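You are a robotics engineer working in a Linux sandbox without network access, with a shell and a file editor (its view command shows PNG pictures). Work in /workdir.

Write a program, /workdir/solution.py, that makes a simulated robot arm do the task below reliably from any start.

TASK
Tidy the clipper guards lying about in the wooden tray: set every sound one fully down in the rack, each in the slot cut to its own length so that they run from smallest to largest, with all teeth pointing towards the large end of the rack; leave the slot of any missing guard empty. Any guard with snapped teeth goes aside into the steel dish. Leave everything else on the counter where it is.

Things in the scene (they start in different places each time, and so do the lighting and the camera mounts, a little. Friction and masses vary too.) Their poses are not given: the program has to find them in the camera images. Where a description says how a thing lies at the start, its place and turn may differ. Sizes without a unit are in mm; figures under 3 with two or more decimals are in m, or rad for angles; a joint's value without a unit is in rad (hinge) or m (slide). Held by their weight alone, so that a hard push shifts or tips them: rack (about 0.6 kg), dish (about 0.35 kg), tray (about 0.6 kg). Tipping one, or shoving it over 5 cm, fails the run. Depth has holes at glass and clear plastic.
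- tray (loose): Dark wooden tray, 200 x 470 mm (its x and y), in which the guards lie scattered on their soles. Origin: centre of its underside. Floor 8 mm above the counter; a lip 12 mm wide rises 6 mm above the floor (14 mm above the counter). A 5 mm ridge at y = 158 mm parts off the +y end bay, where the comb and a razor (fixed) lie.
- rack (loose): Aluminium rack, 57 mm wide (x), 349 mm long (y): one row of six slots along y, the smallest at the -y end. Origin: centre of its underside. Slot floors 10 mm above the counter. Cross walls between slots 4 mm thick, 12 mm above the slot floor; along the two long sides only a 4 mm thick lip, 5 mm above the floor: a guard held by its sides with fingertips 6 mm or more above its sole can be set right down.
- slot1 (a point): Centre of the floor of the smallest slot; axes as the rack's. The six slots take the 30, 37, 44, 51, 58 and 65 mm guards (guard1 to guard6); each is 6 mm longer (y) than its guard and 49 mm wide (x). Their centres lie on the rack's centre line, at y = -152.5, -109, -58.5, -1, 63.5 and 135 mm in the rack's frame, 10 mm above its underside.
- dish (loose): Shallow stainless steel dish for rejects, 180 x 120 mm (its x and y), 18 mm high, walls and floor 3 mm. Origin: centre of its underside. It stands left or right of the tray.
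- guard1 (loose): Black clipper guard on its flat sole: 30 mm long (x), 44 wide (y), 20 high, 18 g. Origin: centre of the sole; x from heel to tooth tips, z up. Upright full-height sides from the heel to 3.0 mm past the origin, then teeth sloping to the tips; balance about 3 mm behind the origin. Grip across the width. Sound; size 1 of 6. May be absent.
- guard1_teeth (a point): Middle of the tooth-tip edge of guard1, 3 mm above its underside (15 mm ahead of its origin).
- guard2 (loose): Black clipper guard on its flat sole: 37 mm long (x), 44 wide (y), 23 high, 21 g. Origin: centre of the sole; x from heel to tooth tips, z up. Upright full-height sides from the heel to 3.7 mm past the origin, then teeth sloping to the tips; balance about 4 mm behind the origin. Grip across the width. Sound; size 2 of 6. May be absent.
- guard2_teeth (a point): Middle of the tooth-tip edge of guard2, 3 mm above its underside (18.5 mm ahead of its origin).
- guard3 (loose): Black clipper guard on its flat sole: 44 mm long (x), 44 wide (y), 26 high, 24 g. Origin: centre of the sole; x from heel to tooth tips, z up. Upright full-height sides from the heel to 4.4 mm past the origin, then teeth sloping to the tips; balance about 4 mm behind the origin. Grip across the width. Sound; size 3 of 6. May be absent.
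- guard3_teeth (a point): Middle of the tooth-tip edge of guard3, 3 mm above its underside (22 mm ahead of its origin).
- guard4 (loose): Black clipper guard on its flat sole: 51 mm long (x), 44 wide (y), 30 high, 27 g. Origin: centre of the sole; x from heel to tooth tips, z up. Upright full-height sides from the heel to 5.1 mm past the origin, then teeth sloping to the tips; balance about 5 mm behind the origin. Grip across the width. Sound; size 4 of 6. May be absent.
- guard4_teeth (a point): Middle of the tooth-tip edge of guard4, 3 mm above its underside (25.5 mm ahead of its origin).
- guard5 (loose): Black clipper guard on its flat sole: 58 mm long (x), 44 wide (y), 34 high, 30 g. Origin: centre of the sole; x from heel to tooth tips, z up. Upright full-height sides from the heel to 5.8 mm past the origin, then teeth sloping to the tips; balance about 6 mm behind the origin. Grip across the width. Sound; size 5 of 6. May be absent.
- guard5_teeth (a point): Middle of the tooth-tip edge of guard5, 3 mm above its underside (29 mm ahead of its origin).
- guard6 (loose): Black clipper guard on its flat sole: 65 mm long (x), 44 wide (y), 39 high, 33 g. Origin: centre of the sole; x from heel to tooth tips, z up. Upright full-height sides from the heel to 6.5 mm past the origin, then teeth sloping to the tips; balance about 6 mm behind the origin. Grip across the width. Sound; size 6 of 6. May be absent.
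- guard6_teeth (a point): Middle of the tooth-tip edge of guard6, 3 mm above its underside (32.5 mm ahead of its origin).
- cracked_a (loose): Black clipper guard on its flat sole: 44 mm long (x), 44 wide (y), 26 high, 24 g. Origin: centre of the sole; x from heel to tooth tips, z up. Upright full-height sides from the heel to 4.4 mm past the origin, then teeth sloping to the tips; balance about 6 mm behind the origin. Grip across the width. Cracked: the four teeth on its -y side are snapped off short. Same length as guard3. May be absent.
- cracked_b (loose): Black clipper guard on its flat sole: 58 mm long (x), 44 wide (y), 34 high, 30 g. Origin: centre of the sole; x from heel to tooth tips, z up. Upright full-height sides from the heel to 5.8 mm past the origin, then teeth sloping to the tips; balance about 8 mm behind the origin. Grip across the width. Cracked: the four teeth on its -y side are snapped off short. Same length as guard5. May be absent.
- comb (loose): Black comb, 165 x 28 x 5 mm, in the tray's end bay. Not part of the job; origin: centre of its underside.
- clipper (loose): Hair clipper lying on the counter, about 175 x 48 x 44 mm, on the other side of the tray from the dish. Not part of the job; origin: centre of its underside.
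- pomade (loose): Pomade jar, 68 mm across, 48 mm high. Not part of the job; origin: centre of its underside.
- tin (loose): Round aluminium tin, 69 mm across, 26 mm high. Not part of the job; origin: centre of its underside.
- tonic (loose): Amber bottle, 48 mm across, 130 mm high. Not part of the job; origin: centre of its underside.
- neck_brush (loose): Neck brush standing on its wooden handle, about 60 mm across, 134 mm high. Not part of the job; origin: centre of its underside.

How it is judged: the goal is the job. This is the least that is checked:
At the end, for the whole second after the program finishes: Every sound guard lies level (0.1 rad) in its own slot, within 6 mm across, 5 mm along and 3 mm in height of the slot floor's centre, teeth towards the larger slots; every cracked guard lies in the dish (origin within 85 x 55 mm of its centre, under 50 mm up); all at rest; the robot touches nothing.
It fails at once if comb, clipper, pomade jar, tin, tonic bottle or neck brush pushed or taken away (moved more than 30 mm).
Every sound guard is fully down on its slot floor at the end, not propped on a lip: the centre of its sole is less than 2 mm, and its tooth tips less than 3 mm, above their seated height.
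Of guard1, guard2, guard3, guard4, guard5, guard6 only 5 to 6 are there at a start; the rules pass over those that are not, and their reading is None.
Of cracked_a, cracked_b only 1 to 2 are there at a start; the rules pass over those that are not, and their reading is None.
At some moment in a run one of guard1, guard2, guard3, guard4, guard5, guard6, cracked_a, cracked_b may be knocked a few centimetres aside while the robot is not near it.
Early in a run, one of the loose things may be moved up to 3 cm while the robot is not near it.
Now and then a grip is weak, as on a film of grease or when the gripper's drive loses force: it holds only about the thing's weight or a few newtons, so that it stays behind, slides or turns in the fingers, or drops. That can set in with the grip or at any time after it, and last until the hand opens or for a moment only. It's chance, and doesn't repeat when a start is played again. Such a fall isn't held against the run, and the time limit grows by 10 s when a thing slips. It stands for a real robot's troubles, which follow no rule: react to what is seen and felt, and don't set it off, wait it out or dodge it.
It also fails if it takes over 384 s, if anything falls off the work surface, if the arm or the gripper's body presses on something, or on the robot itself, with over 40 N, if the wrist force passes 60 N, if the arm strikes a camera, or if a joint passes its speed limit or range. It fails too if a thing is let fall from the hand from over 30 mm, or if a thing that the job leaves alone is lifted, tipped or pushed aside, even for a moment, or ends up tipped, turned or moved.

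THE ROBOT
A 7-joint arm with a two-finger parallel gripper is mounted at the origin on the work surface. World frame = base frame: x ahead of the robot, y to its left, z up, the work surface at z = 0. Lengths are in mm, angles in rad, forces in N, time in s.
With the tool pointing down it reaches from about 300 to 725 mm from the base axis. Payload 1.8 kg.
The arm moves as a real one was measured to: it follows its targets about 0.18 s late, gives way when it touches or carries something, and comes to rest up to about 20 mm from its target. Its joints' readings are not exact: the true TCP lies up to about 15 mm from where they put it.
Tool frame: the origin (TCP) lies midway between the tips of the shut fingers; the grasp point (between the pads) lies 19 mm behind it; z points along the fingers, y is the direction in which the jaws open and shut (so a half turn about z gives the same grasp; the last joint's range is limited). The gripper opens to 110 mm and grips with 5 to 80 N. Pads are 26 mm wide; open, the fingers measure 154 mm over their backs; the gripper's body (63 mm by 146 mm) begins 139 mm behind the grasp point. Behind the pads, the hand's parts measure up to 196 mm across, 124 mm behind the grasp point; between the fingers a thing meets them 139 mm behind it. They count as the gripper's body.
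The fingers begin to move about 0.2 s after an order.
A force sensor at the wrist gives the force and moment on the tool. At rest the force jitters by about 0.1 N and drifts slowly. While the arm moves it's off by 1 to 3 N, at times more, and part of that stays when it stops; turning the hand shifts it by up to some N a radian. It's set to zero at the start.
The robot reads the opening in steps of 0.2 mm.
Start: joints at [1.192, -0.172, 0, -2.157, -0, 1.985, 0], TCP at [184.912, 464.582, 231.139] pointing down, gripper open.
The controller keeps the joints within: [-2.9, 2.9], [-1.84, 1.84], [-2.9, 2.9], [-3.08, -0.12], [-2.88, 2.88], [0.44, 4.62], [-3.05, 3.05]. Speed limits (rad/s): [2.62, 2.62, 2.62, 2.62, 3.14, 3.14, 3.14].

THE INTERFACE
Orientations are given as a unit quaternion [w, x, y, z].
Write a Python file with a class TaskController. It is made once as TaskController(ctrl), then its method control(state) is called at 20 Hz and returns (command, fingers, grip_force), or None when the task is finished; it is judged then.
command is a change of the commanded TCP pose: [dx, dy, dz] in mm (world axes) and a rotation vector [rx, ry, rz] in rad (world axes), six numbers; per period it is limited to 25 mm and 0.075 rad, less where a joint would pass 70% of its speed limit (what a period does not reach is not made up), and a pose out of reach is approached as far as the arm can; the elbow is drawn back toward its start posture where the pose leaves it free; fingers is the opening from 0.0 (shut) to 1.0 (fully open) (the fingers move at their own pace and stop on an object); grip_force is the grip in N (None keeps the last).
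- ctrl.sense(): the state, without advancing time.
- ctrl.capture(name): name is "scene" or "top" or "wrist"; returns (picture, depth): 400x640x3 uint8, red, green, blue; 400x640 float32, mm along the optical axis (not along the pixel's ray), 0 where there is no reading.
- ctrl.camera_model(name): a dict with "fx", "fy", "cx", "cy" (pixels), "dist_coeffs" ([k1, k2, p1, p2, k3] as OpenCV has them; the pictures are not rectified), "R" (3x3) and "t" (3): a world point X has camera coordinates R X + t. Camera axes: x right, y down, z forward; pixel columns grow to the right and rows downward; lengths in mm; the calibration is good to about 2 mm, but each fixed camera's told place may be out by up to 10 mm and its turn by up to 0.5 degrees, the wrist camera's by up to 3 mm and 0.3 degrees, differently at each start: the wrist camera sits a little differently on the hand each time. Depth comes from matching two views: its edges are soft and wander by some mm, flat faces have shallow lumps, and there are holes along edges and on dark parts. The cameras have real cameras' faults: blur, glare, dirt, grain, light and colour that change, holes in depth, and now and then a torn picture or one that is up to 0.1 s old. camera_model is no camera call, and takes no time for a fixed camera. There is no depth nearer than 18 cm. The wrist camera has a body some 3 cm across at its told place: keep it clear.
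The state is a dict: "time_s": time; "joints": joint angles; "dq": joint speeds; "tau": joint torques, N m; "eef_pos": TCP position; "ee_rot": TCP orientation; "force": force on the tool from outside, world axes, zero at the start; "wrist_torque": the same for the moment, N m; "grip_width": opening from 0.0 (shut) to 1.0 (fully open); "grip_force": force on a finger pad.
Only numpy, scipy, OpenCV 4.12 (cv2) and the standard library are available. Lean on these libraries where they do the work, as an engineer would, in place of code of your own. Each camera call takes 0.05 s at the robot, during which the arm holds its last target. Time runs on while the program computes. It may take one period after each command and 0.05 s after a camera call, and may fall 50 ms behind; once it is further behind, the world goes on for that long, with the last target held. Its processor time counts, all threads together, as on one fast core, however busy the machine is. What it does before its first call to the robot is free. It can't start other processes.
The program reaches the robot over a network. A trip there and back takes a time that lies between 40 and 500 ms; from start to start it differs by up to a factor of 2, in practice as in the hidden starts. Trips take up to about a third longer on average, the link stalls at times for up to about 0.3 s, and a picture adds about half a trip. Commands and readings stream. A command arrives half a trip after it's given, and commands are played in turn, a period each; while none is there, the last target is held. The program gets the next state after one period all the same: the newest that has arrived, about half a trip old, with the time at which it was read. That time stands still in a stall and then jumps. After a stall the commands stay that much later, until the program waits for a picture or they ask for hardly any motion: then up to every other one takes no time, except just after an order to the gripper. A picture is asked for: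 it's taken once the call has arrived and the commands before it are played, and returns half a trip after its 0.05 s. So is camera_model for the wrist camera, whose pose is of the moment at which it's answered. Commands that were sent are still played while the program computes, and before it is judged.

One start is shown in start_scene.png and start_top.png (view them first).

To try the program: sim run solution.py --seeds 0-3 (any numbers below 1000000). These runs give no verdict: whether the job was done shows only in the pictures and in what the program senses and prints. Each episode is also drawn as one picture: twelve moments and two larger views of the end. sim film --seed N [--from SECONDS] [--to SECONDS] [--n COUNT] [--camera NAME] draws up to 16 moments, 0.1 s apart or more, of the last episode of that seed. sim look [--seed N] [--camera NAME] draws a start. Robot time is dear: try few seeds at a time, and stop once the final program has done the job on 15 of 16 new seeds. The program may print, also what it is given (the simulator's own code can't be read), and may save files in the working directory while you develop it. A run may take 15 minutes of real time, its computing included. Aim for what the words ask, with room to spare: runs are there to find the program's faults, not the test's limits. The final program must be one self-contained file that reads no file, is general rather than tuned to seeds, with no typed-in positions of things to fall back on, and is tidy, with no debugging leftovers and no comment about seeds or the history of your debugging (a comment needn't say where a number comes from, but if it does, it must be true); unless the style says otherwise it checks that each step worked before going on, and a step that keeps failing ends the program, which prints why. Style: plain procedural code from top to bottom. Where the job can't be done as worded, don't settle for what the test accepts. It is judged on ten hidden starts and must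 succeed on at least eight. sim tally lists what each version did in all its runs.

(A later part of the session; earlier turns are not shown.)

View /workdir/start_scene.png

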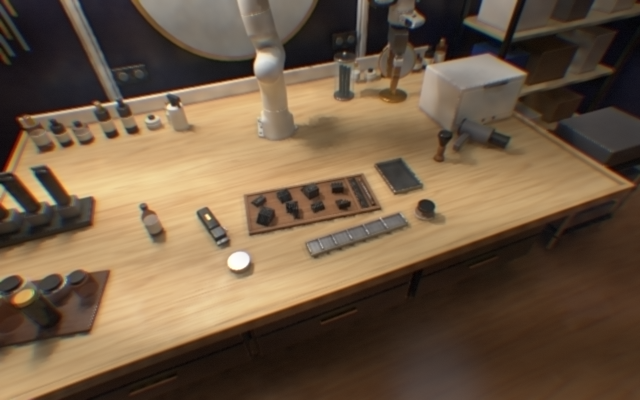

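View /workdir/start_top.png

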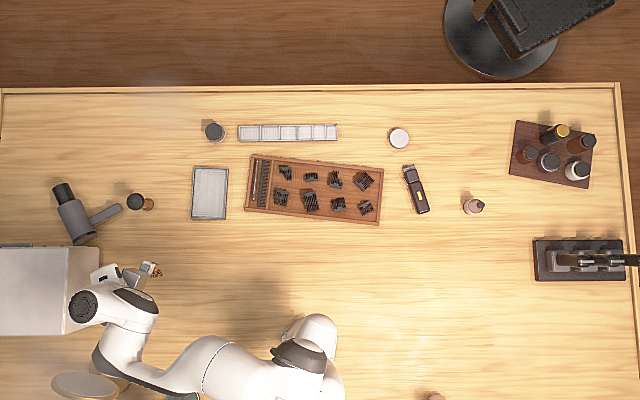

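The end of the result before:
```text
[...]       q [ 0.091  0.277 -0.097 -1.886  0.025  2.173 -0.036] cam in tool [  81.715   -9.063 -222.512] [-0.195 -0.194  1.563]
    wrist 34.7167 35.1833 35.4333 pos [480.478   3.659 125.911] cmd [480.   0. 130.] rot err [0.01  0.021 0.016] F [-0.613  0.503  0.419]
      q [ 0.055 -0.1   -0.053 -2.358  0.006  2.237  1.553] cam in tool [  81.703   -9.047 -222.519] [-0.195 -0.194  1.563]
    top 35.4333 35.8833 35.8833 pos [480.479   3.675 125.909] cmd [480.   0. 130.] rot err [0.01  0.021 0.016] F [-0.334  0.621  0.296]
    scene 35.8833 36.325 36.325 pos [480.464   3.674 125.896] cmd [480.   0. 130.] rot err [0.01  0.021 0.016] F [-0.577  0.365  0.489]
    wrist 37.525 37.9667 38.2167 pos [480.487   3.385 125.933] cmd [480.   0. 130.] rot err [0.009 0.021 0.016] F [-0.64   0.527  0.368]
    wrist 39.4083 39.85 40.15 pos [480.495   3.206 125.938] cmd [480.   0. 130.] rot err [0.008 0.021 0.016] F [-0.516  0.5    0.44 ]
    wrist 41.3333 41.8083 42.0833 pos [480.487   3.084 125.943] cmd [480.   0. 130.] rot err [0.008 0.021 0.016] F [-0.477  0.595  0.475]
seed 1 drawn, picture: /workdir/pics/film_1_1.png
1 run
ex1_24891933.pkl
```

```bash
cd /workdir; mv d/ex1_*.pkl d/ex1.pkl; cat > v.py <<'E'
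import pickle,cv2,numpy as np
log,sh=pickle.load(open('d/ex1.pkl','rb'))
def dv(d):
    v=d[d>0]; lo,hi=np.percentile(v,[15,98]); c=cv2.applyColorMap(np.clip((d-lo)/(hi-lo)*255,0,255).astype(np.uint8),cv2.COLORMAP_TURBO); c[d==0]=0; return c
for name,idx in (('m',[3,4,5,6]),('m2',[7,8,9,16])):
    cv2.imwrite(name+'.png',np.vstack([np.hstack([sh[i][1][...,::-1],dv(sh[i][2])]) for i in idx]))
E
python3 v.py
```

View /workdir/m.png

View /workdir/m2.png

View /workdir/pics/film_1_1.png

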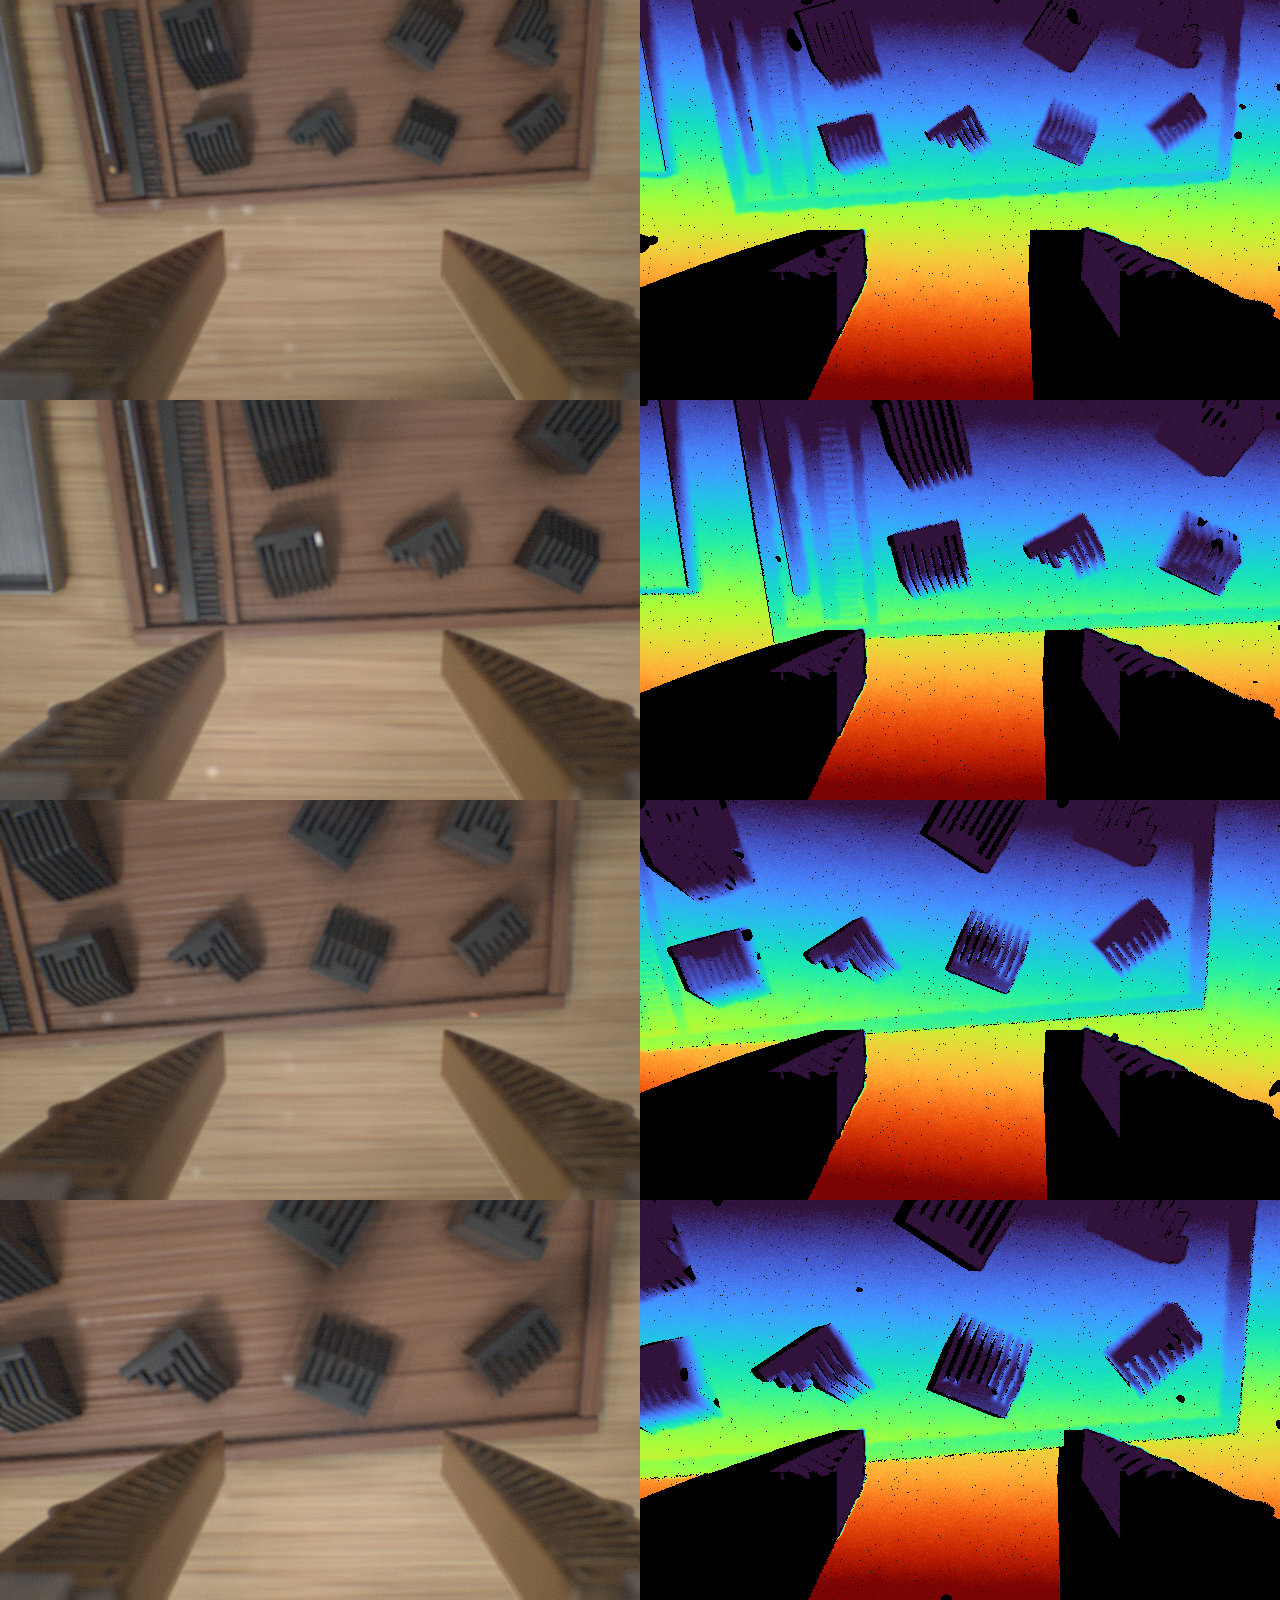

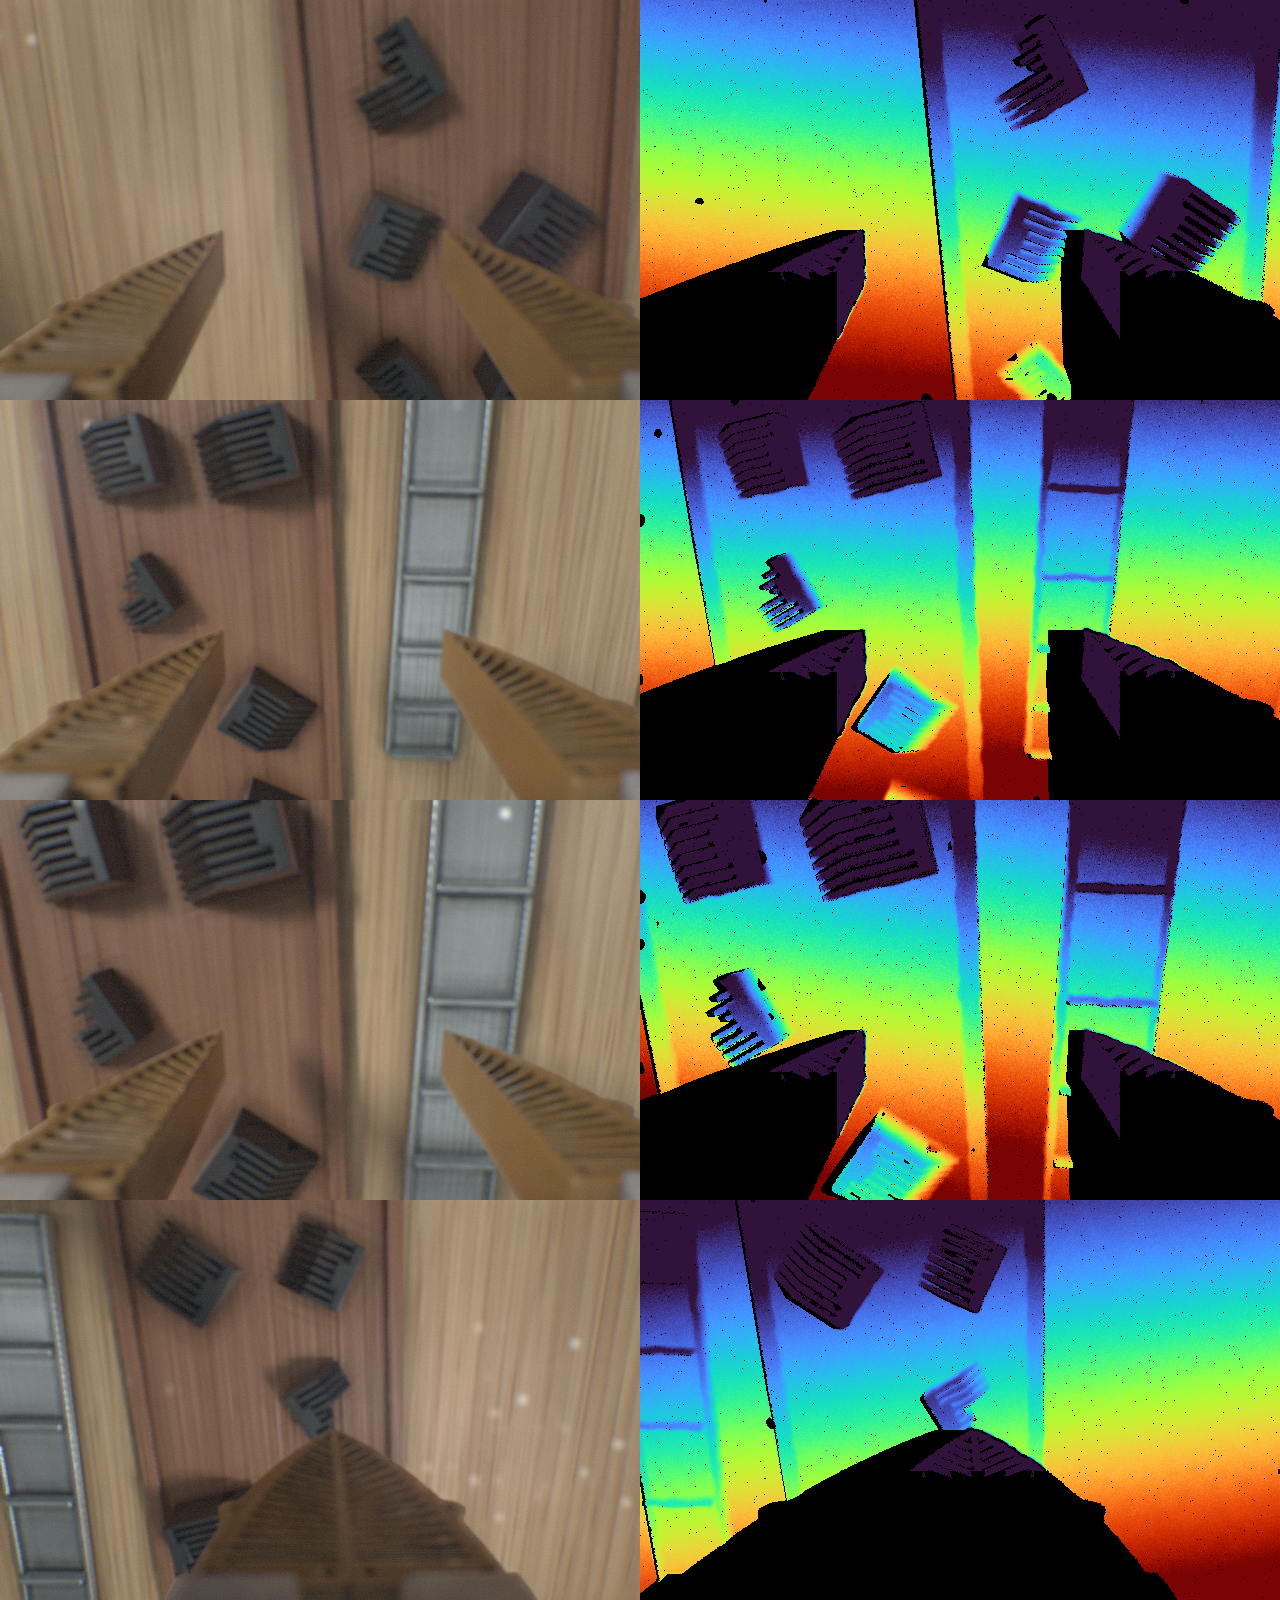

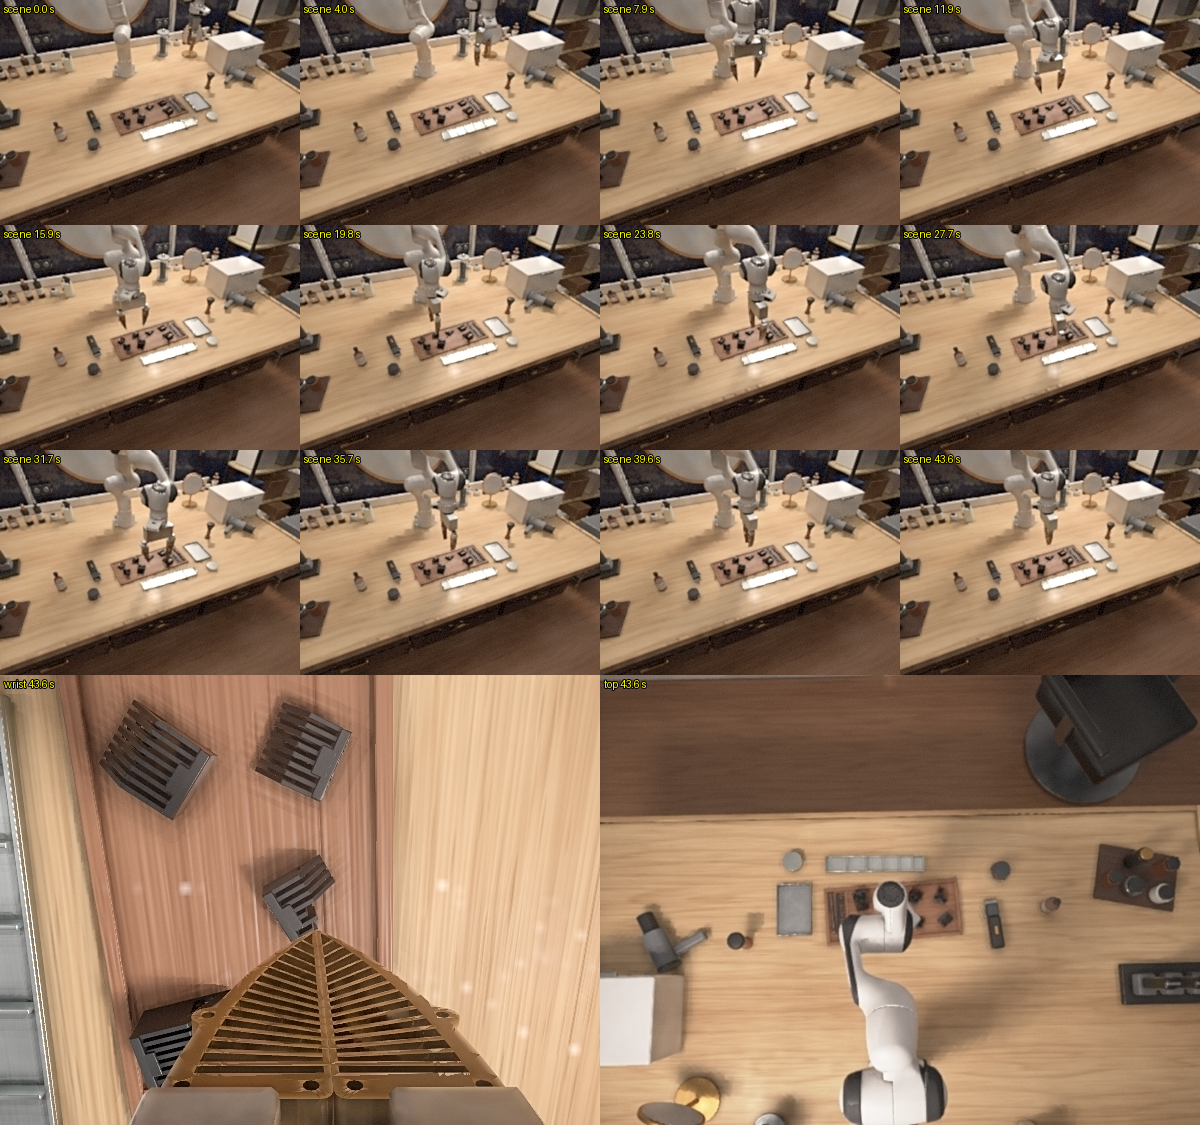

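```bash
cd /workdir; cat > u.py <<'E'
import pickle,cv2,numpy as np
from scipy.spatial.transform import Rotation as Ro
np.set_printoptions(precision=3,suppress=True,linewidth=200)
def rays(m):
    K=np.array([[m['fx'],0,m['cx']],[0,m['fy'],m['cy']],[0,0,1]])
    g=np.stack(np.meshgrid(np.arange(640.),np.arange(400.)),-1).reshape(-1,1,2)
    r=cv2.undistortPoints(g,K,np.array(m['dist_coeffs'])).reshape(400,640,2)
    return np.dstack([r,np.ones((400,640))])
def cloud(d,m): return (rays(m)*d[...,None]-m['t'])@np.array(m['R'])
def plane(P,ok,z0=0,band=(15,5,2.5,2)):
    Q=P[ok][::7]; c=np.array([0,0,z0])
    A=np.c_[Q[:,:2]-Q[:,:2].mean(0),np.ones(len(Q))]
    for b in band:
        k=abs(Q[:,2]-A@c)<b; c=np.linalg.lstsq(A[k],Q[k,2],rcond=None)[0]
    return c,Q[:,:2].mean(0),(Q[k,2]-A[k]@c).std()
def cm(h,lo,hi): 
    c=cv2.applyColorMap(np.clip((np.nan_to_num(h)-lo)/(hi-lo)*255,0,255).astype(np.uint8),cv2.COLORMAP_TURBO); c[np.isnan(h)]=0; return c
def rot(s): q=s['ee_rot']; return Ro.from_quat([q[1],q[2],q[3],q[0]])
E
cat > v.py <<'E'
from u import *
log,sh=pickle.load(open('d/ex1.pkl','rb'))
o=[]
for i in [0,3,5,6,8,9]:
    n,im,d,m,st=sh[i]; P=cloud(d,m); c,mu,s=plane(P,d>0); print(i,c,s)
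    h=P[...,2]; h=np.where(d>0,h,np.nan); o.append(cm(h,-10,50))
cv2.imwrite('m.png',np.vstack([np.hstack(o[i:i+2]) for i in (0,2,4)]))
for k in range(0,330,3):
    st,p,r=log[k]; print(round(st['time_s'],2),p,st['eef_pos']-p,(rot(st)*Ro.from_rotvec(r).inv()).as_rotvec(),st['force'])
for st,p,r in log[-72::2]: print(round(st['time_s'],2),round(st['grip_width']*110,1),round(st['grip_force'],1),end=' | ')
n,im,d,m,st=sh[6]; P=cloud(d,m); T=rot(st).inv().apply(P.reshape(-1,3)-st['eef_pos']).reshape(400,640,3)
for v in (233,240,260,280,300):
  for u in (215,220,222,445,448,455): print(u,v,T[v,u] if d[v,u] else None)
E
python3 v.py
```

View /workdir/m.png

```text
0 [0.    0.007 0.459] 1.1417081320451223
3 [ 0.046 -0.016  9.599] 1.1248468382517898
5 [ 0.044 -0.005 10.246] 1.135756881161429
6 [ 0.054 -0.009 10.986] 1.0850123074195337
8 [-0.009 -0.022 10.154] 1.05276353607122
9 [-0.014 -0.03  10.19 ] 1.033949203234219
0.0 [184.942 463.948 229.65 ] [-0.204  0.203 -0.019] [-0.     0.     0.001] [0. 0. 0.]
1.69 [187.989 460.917 229.938] [-3.242  3.236 -0.299] [-0.    0.    0.01] [-0.083  0.041 -0.016]
1.84 [194.59  454.35  230.563] [-9.846  9.819 -0.912] [-0.     0.     0.032] [0.021 0.067 0.017]
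1.98 [204.521 444.47  231.502] [-19.773  19.679  -1.867] [-0.     0.     0.064] [-0.021  0.045  0.03 ]
2.15 [217.443 431.615 232.725] [-31.3    31.884  -3.177] [-0.     0.001  0.102] [-0.394  0.68  -0.054]
2.29 [232.917 416.22  234.189] [-41.557  44.393  -5.42 ] [-0.001  0.003  0.14 ] [0.195 0.635 0.554]
2.44 [250.416 398.812 235.845] [-48.648  55.395  -8.483] [-0.003  0.006  0.171] [-0.59   0.038 -0.019]
2.6 [269.343 379.983 237.636] [-54.071  63.939 -10.385] [-0.002  0.01   0.198] [-0.275  0.708  0.105]
2.73 [289.054 360.373 239.501] [-62.215  73.351 -10.957] [0.002 0.011 0.225] [-0.483 -0.028  0.586]
2.89 [308.879 340.651 241.377] [-65.053  77.512 -10.741] [0.007 0.012 0.235] [-0.603  0.774  0.259]
3.04 [328.141 321.489 243.2  ] [-64.683  78.522 -10.565] [0.01  0.009 0.238] [-0.339 -0.706 -0.503]
3.18 [346.184 303.538 244.908] [-63.502  77.517 -10.443] [0.011 0.008 0.238] [-0.088 -0.07  -0.162]
3.33 [362.396 287.41  246.442] [-59.407  73.199 -10.003] [0.011 0.007 0.226] [-0.667 -0.012 -0.895]
3.5 [376.222 273.655 247.75 ] [-51.246  64.689  -9.226] [0.012 0.006 0.201] [-0.6    0.149 -0.158]
3.64 [387.193 262.741 248.788] [-44.78   57.474  -9.139] [0.013 0.005 0.18 ] [ 0.83  -0.271 -1.317]
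3.79 [394.935 255.039 249.521] [-36.406  47.107  -9.639] [0.014 0.004 0.15 ] [0.857 0.054 0.076]
3.94 [399.184 250.812 249.923] [-27.63   35.098 -10.307] [0.015 0.005 0.116] [-0.792 -0.579 -1.871]
4.09 [400.064 249.682 249.962] [-18.137  23.045  -9.948] [0.017 0.005 0.08 ] [ 0.089 -0.203 -0.421]
4.24 [401.013 244.937 249.392] [-10.727  18.342  -7.737] [0.019 0.002 0.059] [ 0.056 -0.354 -0.13 ]
4.38 [403.058 234.71  248.165] [-7.61  23.018 -5.108] [ 0.021 -0.001  0.062] [ 0.314 -0.273  0.631]
4.54 [406.106 219.469 246.336] [-7.493 34.542 -2.533] [ 0.021 -0.003  0.082] [ 0.016 -0.047  0.23 ]
4.68 [410.018 199.91  243.989] [-10.099  51.731  -0.144] [ 0.02  -0.003  0.115] [-0.112  0.181 -0.143]
4.83 [414.615 176.927 241.231] [-11.917  68.966   2.525] [ 0.019 -0.003  0.146] [-0.479  0.576  0.204]
4.97 [419.686 151.571 238.188] [-12.075  84.045   5.263] [ 0.017 -0.001  0.173] [-0.685 -0.006  0.734]
5.13 [425. 125. 235.] [-10.847  93.751   6.423] [0.015 0.002 0.189] [0.399 0.542 0.293]
5.29 [430.314  98.429 231.812] [-11.194  97.381   6.47 ] [0.01  0.006 0.198] [-0.797 -0.247 -0.242]
5.44 [435.385  73.073 228.769] [-12.174  96.971   7.008] [0.008 0.01  0.201] [ 0.19   0.301 -0.344]
5.58 [439.982  50.09  226.011] [-13.126  93.652   7.573] [0.007 0.013 0.196] [ 0.375  0.454 -0.339]
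5.75 [443.894  30.531 223.664] [-13.285  82.091   7.047] [0.006 0.018 0.174] [-0.237  1.585 -0.59 ]
5.89 [446.942  15.29  221.835] [-12.569  72.356   6.203] [0.007 0.02  0.153] [-0.673 -0.076 -0.725]
6.04 [448.987   5.063 220.608] [-10.425  58.551   4.648] [0.008 0.018 0.121] [-0.172 -0.831  0.411]
6.19 [449.936   0.318 220.038] [-8.257 42.463  3.381] [0.009 0.016 0.085] [-0.263  0.708  0.016]
6.34 [450.   0. 220.] [-6.15  26.027  2.497] [0.011 0.013 0.047] [-1.07  -0.26  -0.586]
6.49 [450.   0. 220.] [-4.747 13.691  2.139] [0.012 0.01  0.019] [-0.278 -0.612 -0.452]
6.63 [450.   0. 220.] [-4.014  6.221  1.979] [0.012 0.008 0.002] [-0.257 -0.428  0.097]
6.78 [450.   0. 220.] [-3.783  2.667  1.901] [ 0.011  0.007 -0.006] [-0.571 -0.191 -0.066]
6.92 [450.   0. 220.] [-3.746  1.917  1.938] [ 0.007  0.007 -0.006] [-0.645  0.249 -0.162]
7.09 [450.   0. 220.] [-3.644  1.504  1.945] [ 0.001  0.006 -0.006] [-0.384  0.176  0.011]
7.23 [450.   0. 220.] [-3.597  0.616  1.901] [-0.003  0.006 -0.007] [-0.44  -0.125 -0.164]
8.11 [450.      3.615 215.933] [-3.529 -5.484  5.969] [-0.014  0.005 -0.012] [-0.347  0.037  0.02 ]
8.24 [450.     13.806 204.469] [ -3.531 -15.691  17.437] [-0.014  0.005 -0.012] [-0.516  0.024  0.17 ]
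8.43 [450.     28.731 187.678] [ -3.505 -30.528  34.183] [-0.014  0.005 -0.012] [-0.427 -0.135  0.219]
8.57 [450.     45.693 168.596] [ -3.104 -45.169  51.331] [-0.012  0.003 -0.011] [-0.181 -0.371  0.333]
8.71 [450.     61.626 150.671] [ -2.474 -54.01   62.371] [-0.01   0.001 -0.003] [-0.393 -0.743  0.346]
8.87 [450.     73.65  137.144] [ -1.931 -51.786  60.201] [-0.006 -0.     0.014] [-0.855 -0.821  0.36 ]
9.03 [450.     79.593 130.458] [ -1.748 -41.305  46.195] [-0.007  0.001  0.02 ] [-0.559 -0.512 -0.396]
9.18 [450.  80. 130.] [ -1.904 -25.753  25.933] [-0.009  0.002  0.021] [-0.292  0.452  0.072]
9.32 [450.  80. 130.] [ -2.43  -14.594  11.708] [-0.011  0.005  0.022] [-0.719  0.355 -0.308]
9.47 [450.  80. 130.] [-2.343 -7.802  3.369] [-0.011  0.006  0.022] [-0.575  0.768 -0.545]
9.63 [450.  80. 130.] [-2.291 -5.235  0.064] [-0.012  0.007  0.022] [-0.225  0.345 -0.244]
9.74 [450.  80. 130.] [-2.209 -5.145  0.071] [-0.012  0.007  0.022] [-0.33   0.023  0.644]
9.93 [450.  80. 130.] [-2.156 -5.039  0.087] [-0.011  0.007  0.022] [-0.534  0.113  0.215]
10.07 [450.  80. 130.] [-2.173 -4.953  0.079] [-0.011  0.007  0.022] [-0.419  0.164  0.015]
10.92 [450.     75.812 130.   ] [-2.346  0.334  0.101] [-0.01   0.007  0.023] [-0.327  0.023 -0.008]
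11.07 [450.     63.687 130.   ] [-2.348 12.457  0.098] [-0.01   0.007  0.023] [-0.294  0.019  0.142]
11.23 [450.     44.895 130.   ] [-2.351 31.255  0.101] [-0.01   0.007  0.023] [-0.343 -0.081  0.171]
11.39 [450.     21.402 130.   ] [-2.149 53.553  0.098] [-0.01   0.007  0.02 ] [-0.153  0.405 -0.235]
11.53 [450.     -4.331 130.   ] [-1.41  73.756 -0.026] [-0.01   0.007  0.008] [-0.404  0.142 -0.249]
11.69 [450.    -29.611 130.   ] [-0.496 83.407 -1.071] [-0.008  0.01  -0.008] [-0.923  0.769 -0.6  ]
11.84 [450.    -51.791 130.   ] [ 0.294 84.053 -2.196] [-0.003  0.014 -0.015] [-0.537 -0.231  1.022]
11.97 [450.    -68.549 130.   ] [ 0.676 82.208 -2.759] [ 0.002  0.015 -0.017] [ 0.356 -0.781  0.139]
12.13 [450.   -78.13 130.  ] [ 0.729 64.886 -3.032] [ 0.007  0.015 -0.019] [-0.197  0.259 -0.495]
12.29 [450. -80. 130.] [-0.294 41.327 -3.213] [ 0.009  0.014 -0.021] [ 0.03  -0.469  0.252]
12.44 [450. -80. 130.] [-1.8   22.247 -3.297] [ 0.01   0.012 -0.021] [-0.131 -0.884  0.269]
12.57 [450. -80. 130.] [-2.954 11.276 -3.3  ] [ 0.011  0.01  -0.022] [-0.28  -0.405  0.503]
12.74 [450. -80. 130.] [-3.611  5.788 -3.257] [ 0.012  0.01  -0.021] [-0.684 -0.522  0.435]
12.88 [450. -80. 130.] [-3.65   5.435 -3.25 ] [ 0.012  0.01  -0.021] [-0.352  0.042  0.09 ]
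13.04 [450. -80. 130.] [-3.61   5.392 -3.156] [ 0.01  0.01 -0.02] [-0.503  0.163  0.245]
13.18 [450. -80. 130.] [-3.626  5.07  -3.052] [ 0.009  0.01  -0.019] [-0.401  0.235  0.164]
14.07 [450.    -80.    126.564] [-3.694  3.602  0.76 ] [ 0.004  0.01  -0.018] [-0.422  0.109  0.148]
14.22 [450.    -80.    110.638] [-3.688  3.6   16.691] [ 0.004  0.01  -0.018] [-0.304  0.13  -0.232]
14.37 [450.    -80.     89.362] [-3.683  3.588 37.971] [ 0.004  0.01  -0.018] [-0.414  0.203 -0.083]
14.52 [450.    -80.     73.436] [-3.242  3.332 53.922] [ 0.003  0.008 -0.017] [-0.598  0.382  0.336]
14.65 [450. -80.  70.] [-1.868  2.699 53.106] [ 0.001  0.002 -0.017] [-0.27  -0.31   1.359]
14.82 [450. -80.  70.] [-1.684  1.736 34.132] [-0.003 -0.002 -0.015] [-0.451 -0.241  0.262]
14.97 [450. -80.  70.] [-3.315  0.92  11.686] [-0.007  0.004 -0.014] [-0.429 -0.18  -0.353]
15.1 [450. -80.  70.] [-4.191  0.407  0.759] [-0.009  0.01  -0.013] [-0.648 -0.592 -0.695]
15.27 [450. -80.  70.] [-4.313  0.091 -2.159] [-0.01   0.013 -0.012] [-0.308  0.284  0.372]
15.4 [450. -80.  70.] [-4.124 -0.085 -2.093] [-0.01   0.012 -0.012] [-0.14   0.085  0.11 ]
15.53 [450. -80.  70.] [-4.105 -0.223 -2.066] [-0.01   0.012 -0.012] [-0.338  0.075 -0.089]
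16.46 [450. -80.  70.] [-4.122 -0.551 -1.996] [-0.012  0.012 -0.017] [-0.547 -0.129 -0.069]
16.57 [450. -80.  70.] [-4.126 -0.55  -2.001] [-0.012  0.012 -0.046] [-0.278 -0.019 -0.012]
16.75 [450. -80.  70.] [-4.126 -0.558 -1.999] [-0.012  0.012 -0.098] [-0.621  0.047  0.184]
16.91 [450. -80.  70.] [-4.116 -0.577 -1.985] [-0.013  0.011 -0.168] [-0.378 -0.094 -0.111]
17.04 [450. -80.  70.] [-4.131 -0.608 -1.985] [-0.013  0.011 -0.243] [-0.485 -0.168 -0.013]
17.18 [450. -80.  70.] [-4.142 -0.636 -1.992] [-0.013  0.01  -0.315] [-0.341  0.33  -0.103]
17.34 [450. -80.  70.] [-4.136 -0.67  -1.979] [-0.013  0.01  -0.374] [-0.477 -0.475 -0.892]
17.5 [450. -80.  70.] [-4.128 -0.588 -1.985] [-0.013  0.01  -0.42 ] [-0.112  0.155 -0.317]
17.65 [450. -80.  70.] [-4.106 -0.453 -1.983] [-0.013  0.009 -0.456] [-0.68  -0.35  -0.011]
17.81 [450. -80.  70.] [-4.091 -0.333 -1.988] [-0.012  0.009 -0.471] [-0.207 -0.093 -0.053]
17.96 [450. -80.  70.] [-4.087 -0.237 -1.993] [-0.012  0.009 -0.478] [-0.037  0.246 -0.403]
18.11 [450. -80.  70.] [-4.066 -0.156 -1.99 ] [-0.011  0.009 -0.469] [0.455 0.28  0.008]
18.26 [450. -80.  70.] [-4.069 -0.108 -1.996] [-0.011  0.01  -0.447] [0.566 0.268 0.419]
18.41 [450. -80.  70.] [-4.05  -0.083 -1.983] [-0.011  0.01  -0.411] [ 0.674 -0.527 -0.01 ]
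18.56 [450. -80.  70.] [-4.046 -0.068 -1.986] [-0.011  0.01  -0.362] [-0.339 -0.307  0.102]
18.71 [450. -80.  70.] [-4.046 -0.073 -1.987] [-0.01   0.01  -0.302] [ 0.106 -0.804  0.042]
18.84 [450. -80.  70.] [-4.042 -0.064 -1.983] [-0.01   0.011 -0.244] [-0.074  0.486  0.279]
19.0 [450. -80.  70.] [-4.052 -0.061 -1.994] [-0.009  0.011 -0.161] [-0.068  0.306 -0.266]
19.15 [450. -80.  70.] [-4.052 -0.07  -1.986] [-0.009  0.011 -0.094] [ 0.082 -0.39  -0.536]
19.3 [450. -80.  70.] [-4.057 -0.062 -1.994] [-0.009  0.011 -0.047] [ 0.199  0.001 -0.306]
19.46 [450. -80.  70.] [-4.044 -0.066 -1.988] [-0.009  0.012 -0.021] [ 0.385 -0.016  0.068]
19.6 [450. -80.  70.] [-4.052 -0.053 -1.992] [-0.009  0.012 -0.014] [0.174 0.042 0.197]
19.76 [450. -80.  70.] [-4.046 -0.063 -1.988] [-0.009  0.012 -0.012] [0.154 0.109 0.029]
19.9 [450. -80.  70.] [-4.063 -0.094 -1.998] [-0.009  0.012 -0.012] [ 0.023  0.151 -0.212]
20.04 [450.363 -79.829  70.128] [-4.459 -0.444 -2.119] [-0.009  0.012 -0.012] [-0.107  0.009  0.208]
20.93 [455.74  -77.299  72.026] [-9.834 -3.114 -3.984] [-0.009  0.012 -0.012] [0.182 0.024 0.004]
21.07 [467.169 -71.921  76.059] [-21.257  -8.487  -8.013] [-0.009  0.012 -0.011] [0.041 0.081 0.005]
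21.23 [483.776 -64.105  81.921] [-37.85  -16.138 -13.879] [-0.009  0.012 -0.011] [-0.005 -0.093 -0.285]
21.38 [504.294 -54.45   89.163] [-57.288 -23.949 -20.613] [-0.008  0.01  -0.009] [-0.304 -0.438 -0.442]
21.53 [527.157 -43.691  97.232] [-71.853 -30.82  -24.228] [-0.008 -0.001 -0.002] [-1.283  0.272  0.269]
34.72 110.0 0.0 | 36.42 110.0 0.0 | 36.52 110.0 0.0 | 36.63 110.0 0.0 | 36.72 110.0 0.0 | 36.83 105.3 0.0 | 36.92 78.9 0.0 | 37.02 67.2 0.0 | 37.12 66.2 0.0 | 37.23 66.0 0.0 | 37.31 66.0 0.0 | 37.42 66.0 0.0 | 37.52 66.0 0.0 | 38.32 66.0 0.0 | 38.39 66.0 0.0 | 38.51 66.0 0.0 | 38.61 66.0 0.0 | 38.73 54.8 0.0 | 38.81 45.8 0.0 | 38.92 44.3 0.0 | 39.02 44.0 0.0 | 39.12 44.0 0.0 | 39.2 44.0 0.0 | 39.31 44.0 0.0 | 39.41 44.0 0.0 | 40.23 44.0 0.0 | 40.34 44.0 0.0 | 40.44 44.0 0.0 | 40.52 44.0 0.0 | 40.64 39.3 0.0 | 40.74 9.0 0.0 | 40.84 1.0 0.0 | 40.94 0.5 0.0 | 41.04 0.5 0.0 | 41.14 0.5 0.0 | 41.24 0.5 0.0 | 215 233 [ 11.077 -59.641  -5.953]
220 233 [ 10.909 -57.303  -5.446]
222 233 None
445 233 [10.151 54.042 -3.434]
448 233 [11.4   54.408 -7.26 ]
455 233 [ 8.08  60.987  2.895]
215 240 [ 10.956 -57.447 -16.154]
220 240 [  9.228 -56.226 -11.123]
222 240 [  7.569 -56.323  -6.287]
445 240 [ 7.622 53.329 -6.747]
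448 240 [  8.854  53.742 -10.339]
455 240 [ 10.735  55.42  -15.824]
215 260 [  3.86  -56.235 -23.577]
220 260 [ -0.756 -56.61  -11.791]
222 260 [ -2.683 -56.73   -6.87 ]
445 260 [-2.392 53.684 -7.921]
448 260 [ -0.751  53.915 -12.112]
455 260 [  3.476  53.91  -22.904]
215 280 [ -6.53  -57.063 -22.376]
220 280 [-11.532 -57.325 -11.041]
222 280 None
445 280 [-11.784  53.551 -10.78 ]
448 280 [-10.071  53.858 -14.663]
455 280 [ -4.692  53.366 -26.853]
215 300 [-40.671 -69.462  26.427]
220 300 [-59.939 -75.584  65.61 ]
222 300 [-59.845 -74.185  65.413]
445 300 None
448 300 None
455 300 [-13.675  53.459 -28.8  ]
```

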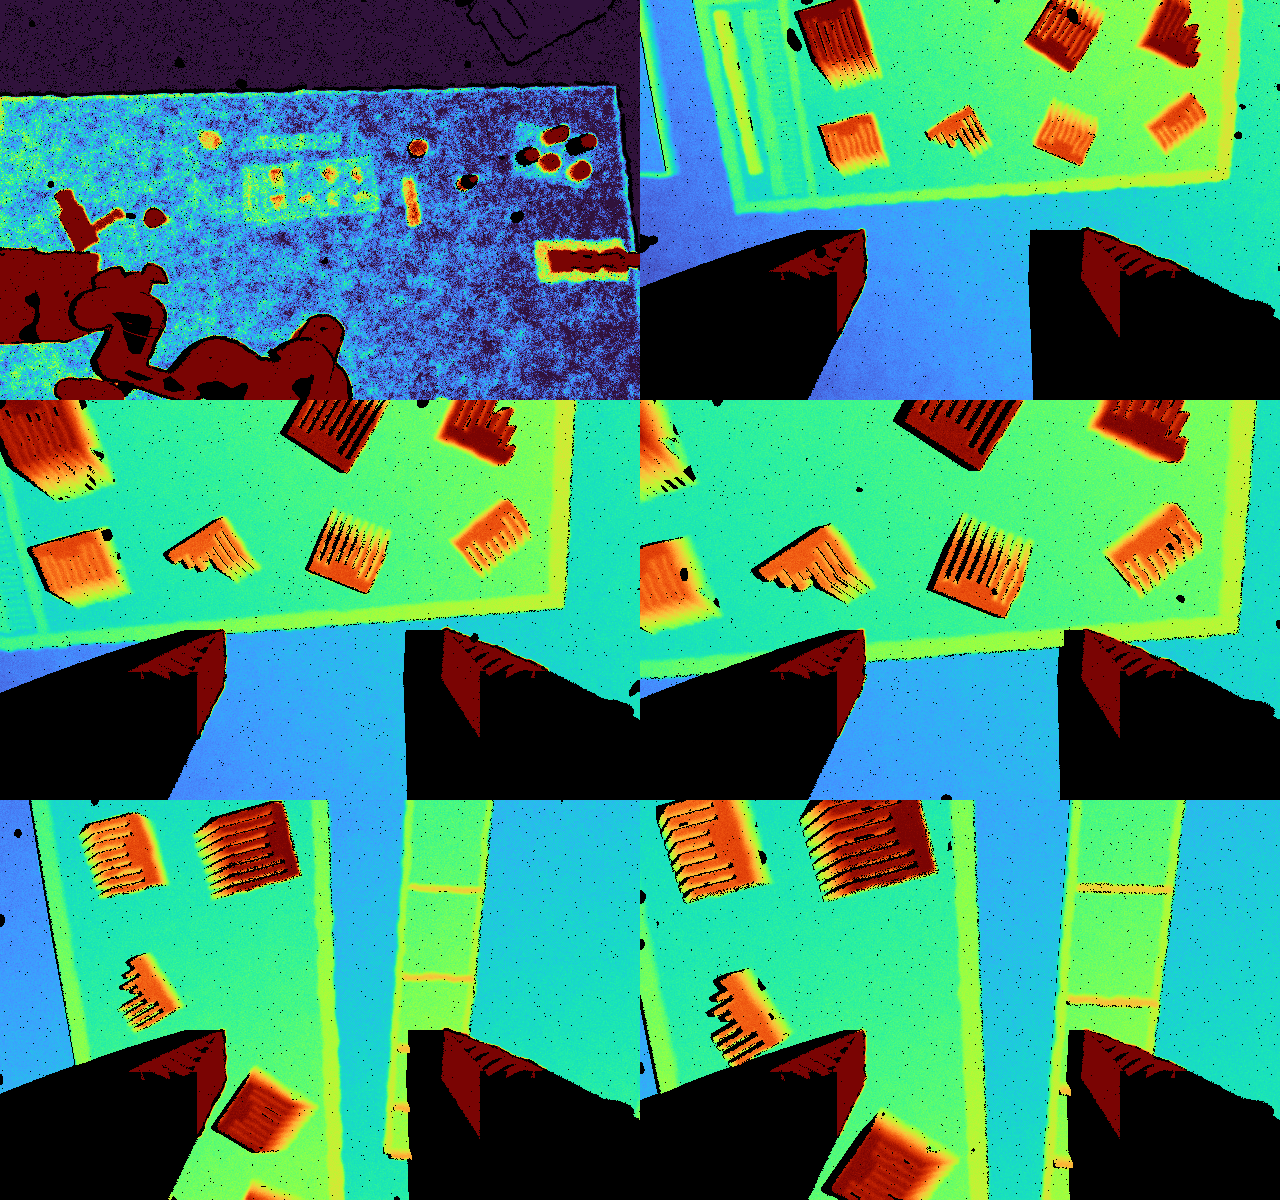

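```bash
cd /workdir; cat >> u.py <<'E'
def ransac(P,ok,n=200,tol=1.0):
    Q=P[ok][::23]; rng=np.random.default_rng(0); mu=Q[:,:2].mean(0); A=np.c_[Q[:,:2]-mu,np.ones(len(Q))]; best=(0,)
    for i in range(n):
        j=rng.integers(len(Q),size=3)
        try: c=np.linalg.solve(A[j],Q[j,2])
        except: continue
        k=(abs(A@c-Q[:,2])<tol).sum()
        if k>best[0]: best=(k,c)
    c=best[1]
    for i in range(3):
        k=abs(A@c-Q[:,2])<1.5; c=np.linalg.lstsq(A[k],Q[k,2],rcond=None)[0]
    return c,mu,(Q[k,2]-A[k]@c).std()
def ortho(P,val,ok,c,size,res):
    n=int(size/res); Q=P[ok]; i=((c[0]-Q[:,0])/res+n/2).astype(int); j=((c[1]-Q[:,1])/res+n/2).astype(int); k=(i>=0)&(i<n)&(j>=0)&(j<n)
    o=np.full((n,n),-99.); np.maximum.at(o,(i[k],j[k]),val[ok][k]); o[o<-90]=np.nan; return o
E
cat > v.py <<'E'
from u import *
log,sh=pickle.load(open('d/ex1.pkl','rb'))
o=[];oo=[]
for i in [2,3,4,5,6,7,8,9,10,11]:
    n,im,d,m,st=sh[i]; P=cloud(d,m); ok=(d>0)&(P[...,2]<70); c,mu,s=ransac(P,ok); R=np.array(m['R']); 
    print(i,c,mu,s,'tilt cam',R@[c[0],c[1],0], 'at tcp',c@[*(st['eef_pos'][:2]-mu),1])
    h=P[...,2]-(P[...,:2]-mu)@c[:2]-c[2]; 
    if i in(3,5,8,9): o.append(cm(np.where(d>0,h,np.nan),-10,10))
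    if i in(6,7,9,11):
        cc=P[100,320,:2] if i!=9 else P[100,200,:2]
        oo.append(cv2.resize(cm(ortho(P,h,ok,cc,256,.8),-5,42),(640,640),interpolation=0))
cv2.imwrite('m.png',np.vstack([np.hstack(o[i:i+2]) for i in (0,2)]))
cv2.imwrite('m2.png',np.vstack([np.hstack(oo[i:i+2]) for i in (0,2)]))
E
python3 v.py
```

View /workdir/m.png

View /workdir/m2.png

```text
2 [0.026 0.006 5.197] [174.669 474.404] 0.7199342183838747 tilt cam [ 0.022 -0.014 -0.004] at tcp 5.398570127536267
3 [ 0.016 -0.021  4.975] [453.298   2.577] 0.7218789646839461 tilt cam [ 0.021 -0.016 -0.004] at tcp 4.963006419611293
4 [ 0.015 -0.013 13.8  ] [467.243  83.55 ] 0.6991090865757319 tilt cam [ 0.014 -0.014 -0.004] at tcp 13.600596375209062
5 [ 0.01  -0.021 13.372] [466.723 -69.439] 0.6892239332961996 tilt cam [ 0.021 -0.01  -0.003] at tcp 13.307455901542252
6 [ 0.012 -0.018 13.457] [476.074 -73.817] 0.6513408547906224 tilt cam [ 0.018 -0.012 -0.003] at tcp 13.222565905208985
7 [ 0.012 -0.02   4.375] [433.537 -48.06 ] 0.6462997619967514 tilt cam [0.012 0.019 0.005] at tcp 5.162018929836337
8 [ 0.016 -0.024  5.658] [612.747  21.453] 0.6787885024096221 tilt cam [0.015 0.024 0.006] at tcp 6.28128056604847
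9 [ 0.024 -0.02  14.272] [611.102  33.402] 0.7016691950262892 tilt cam [0.023 0.02  0.005] at tcp 15.091387057239276
10 [ 0.015 -0.021  6.715] [648.576   7.309] 0.6670282790268177 tilt cam [ 0.021 -0.014 -0.003] at tcp 6.495798646995878
11 [ 0.023 -0.016 13.594] [482.388 -19.292] 0.7246429595229186 tilt cam [-0.022 -0.016 -0.005] at tcp 13.18600770230578
```

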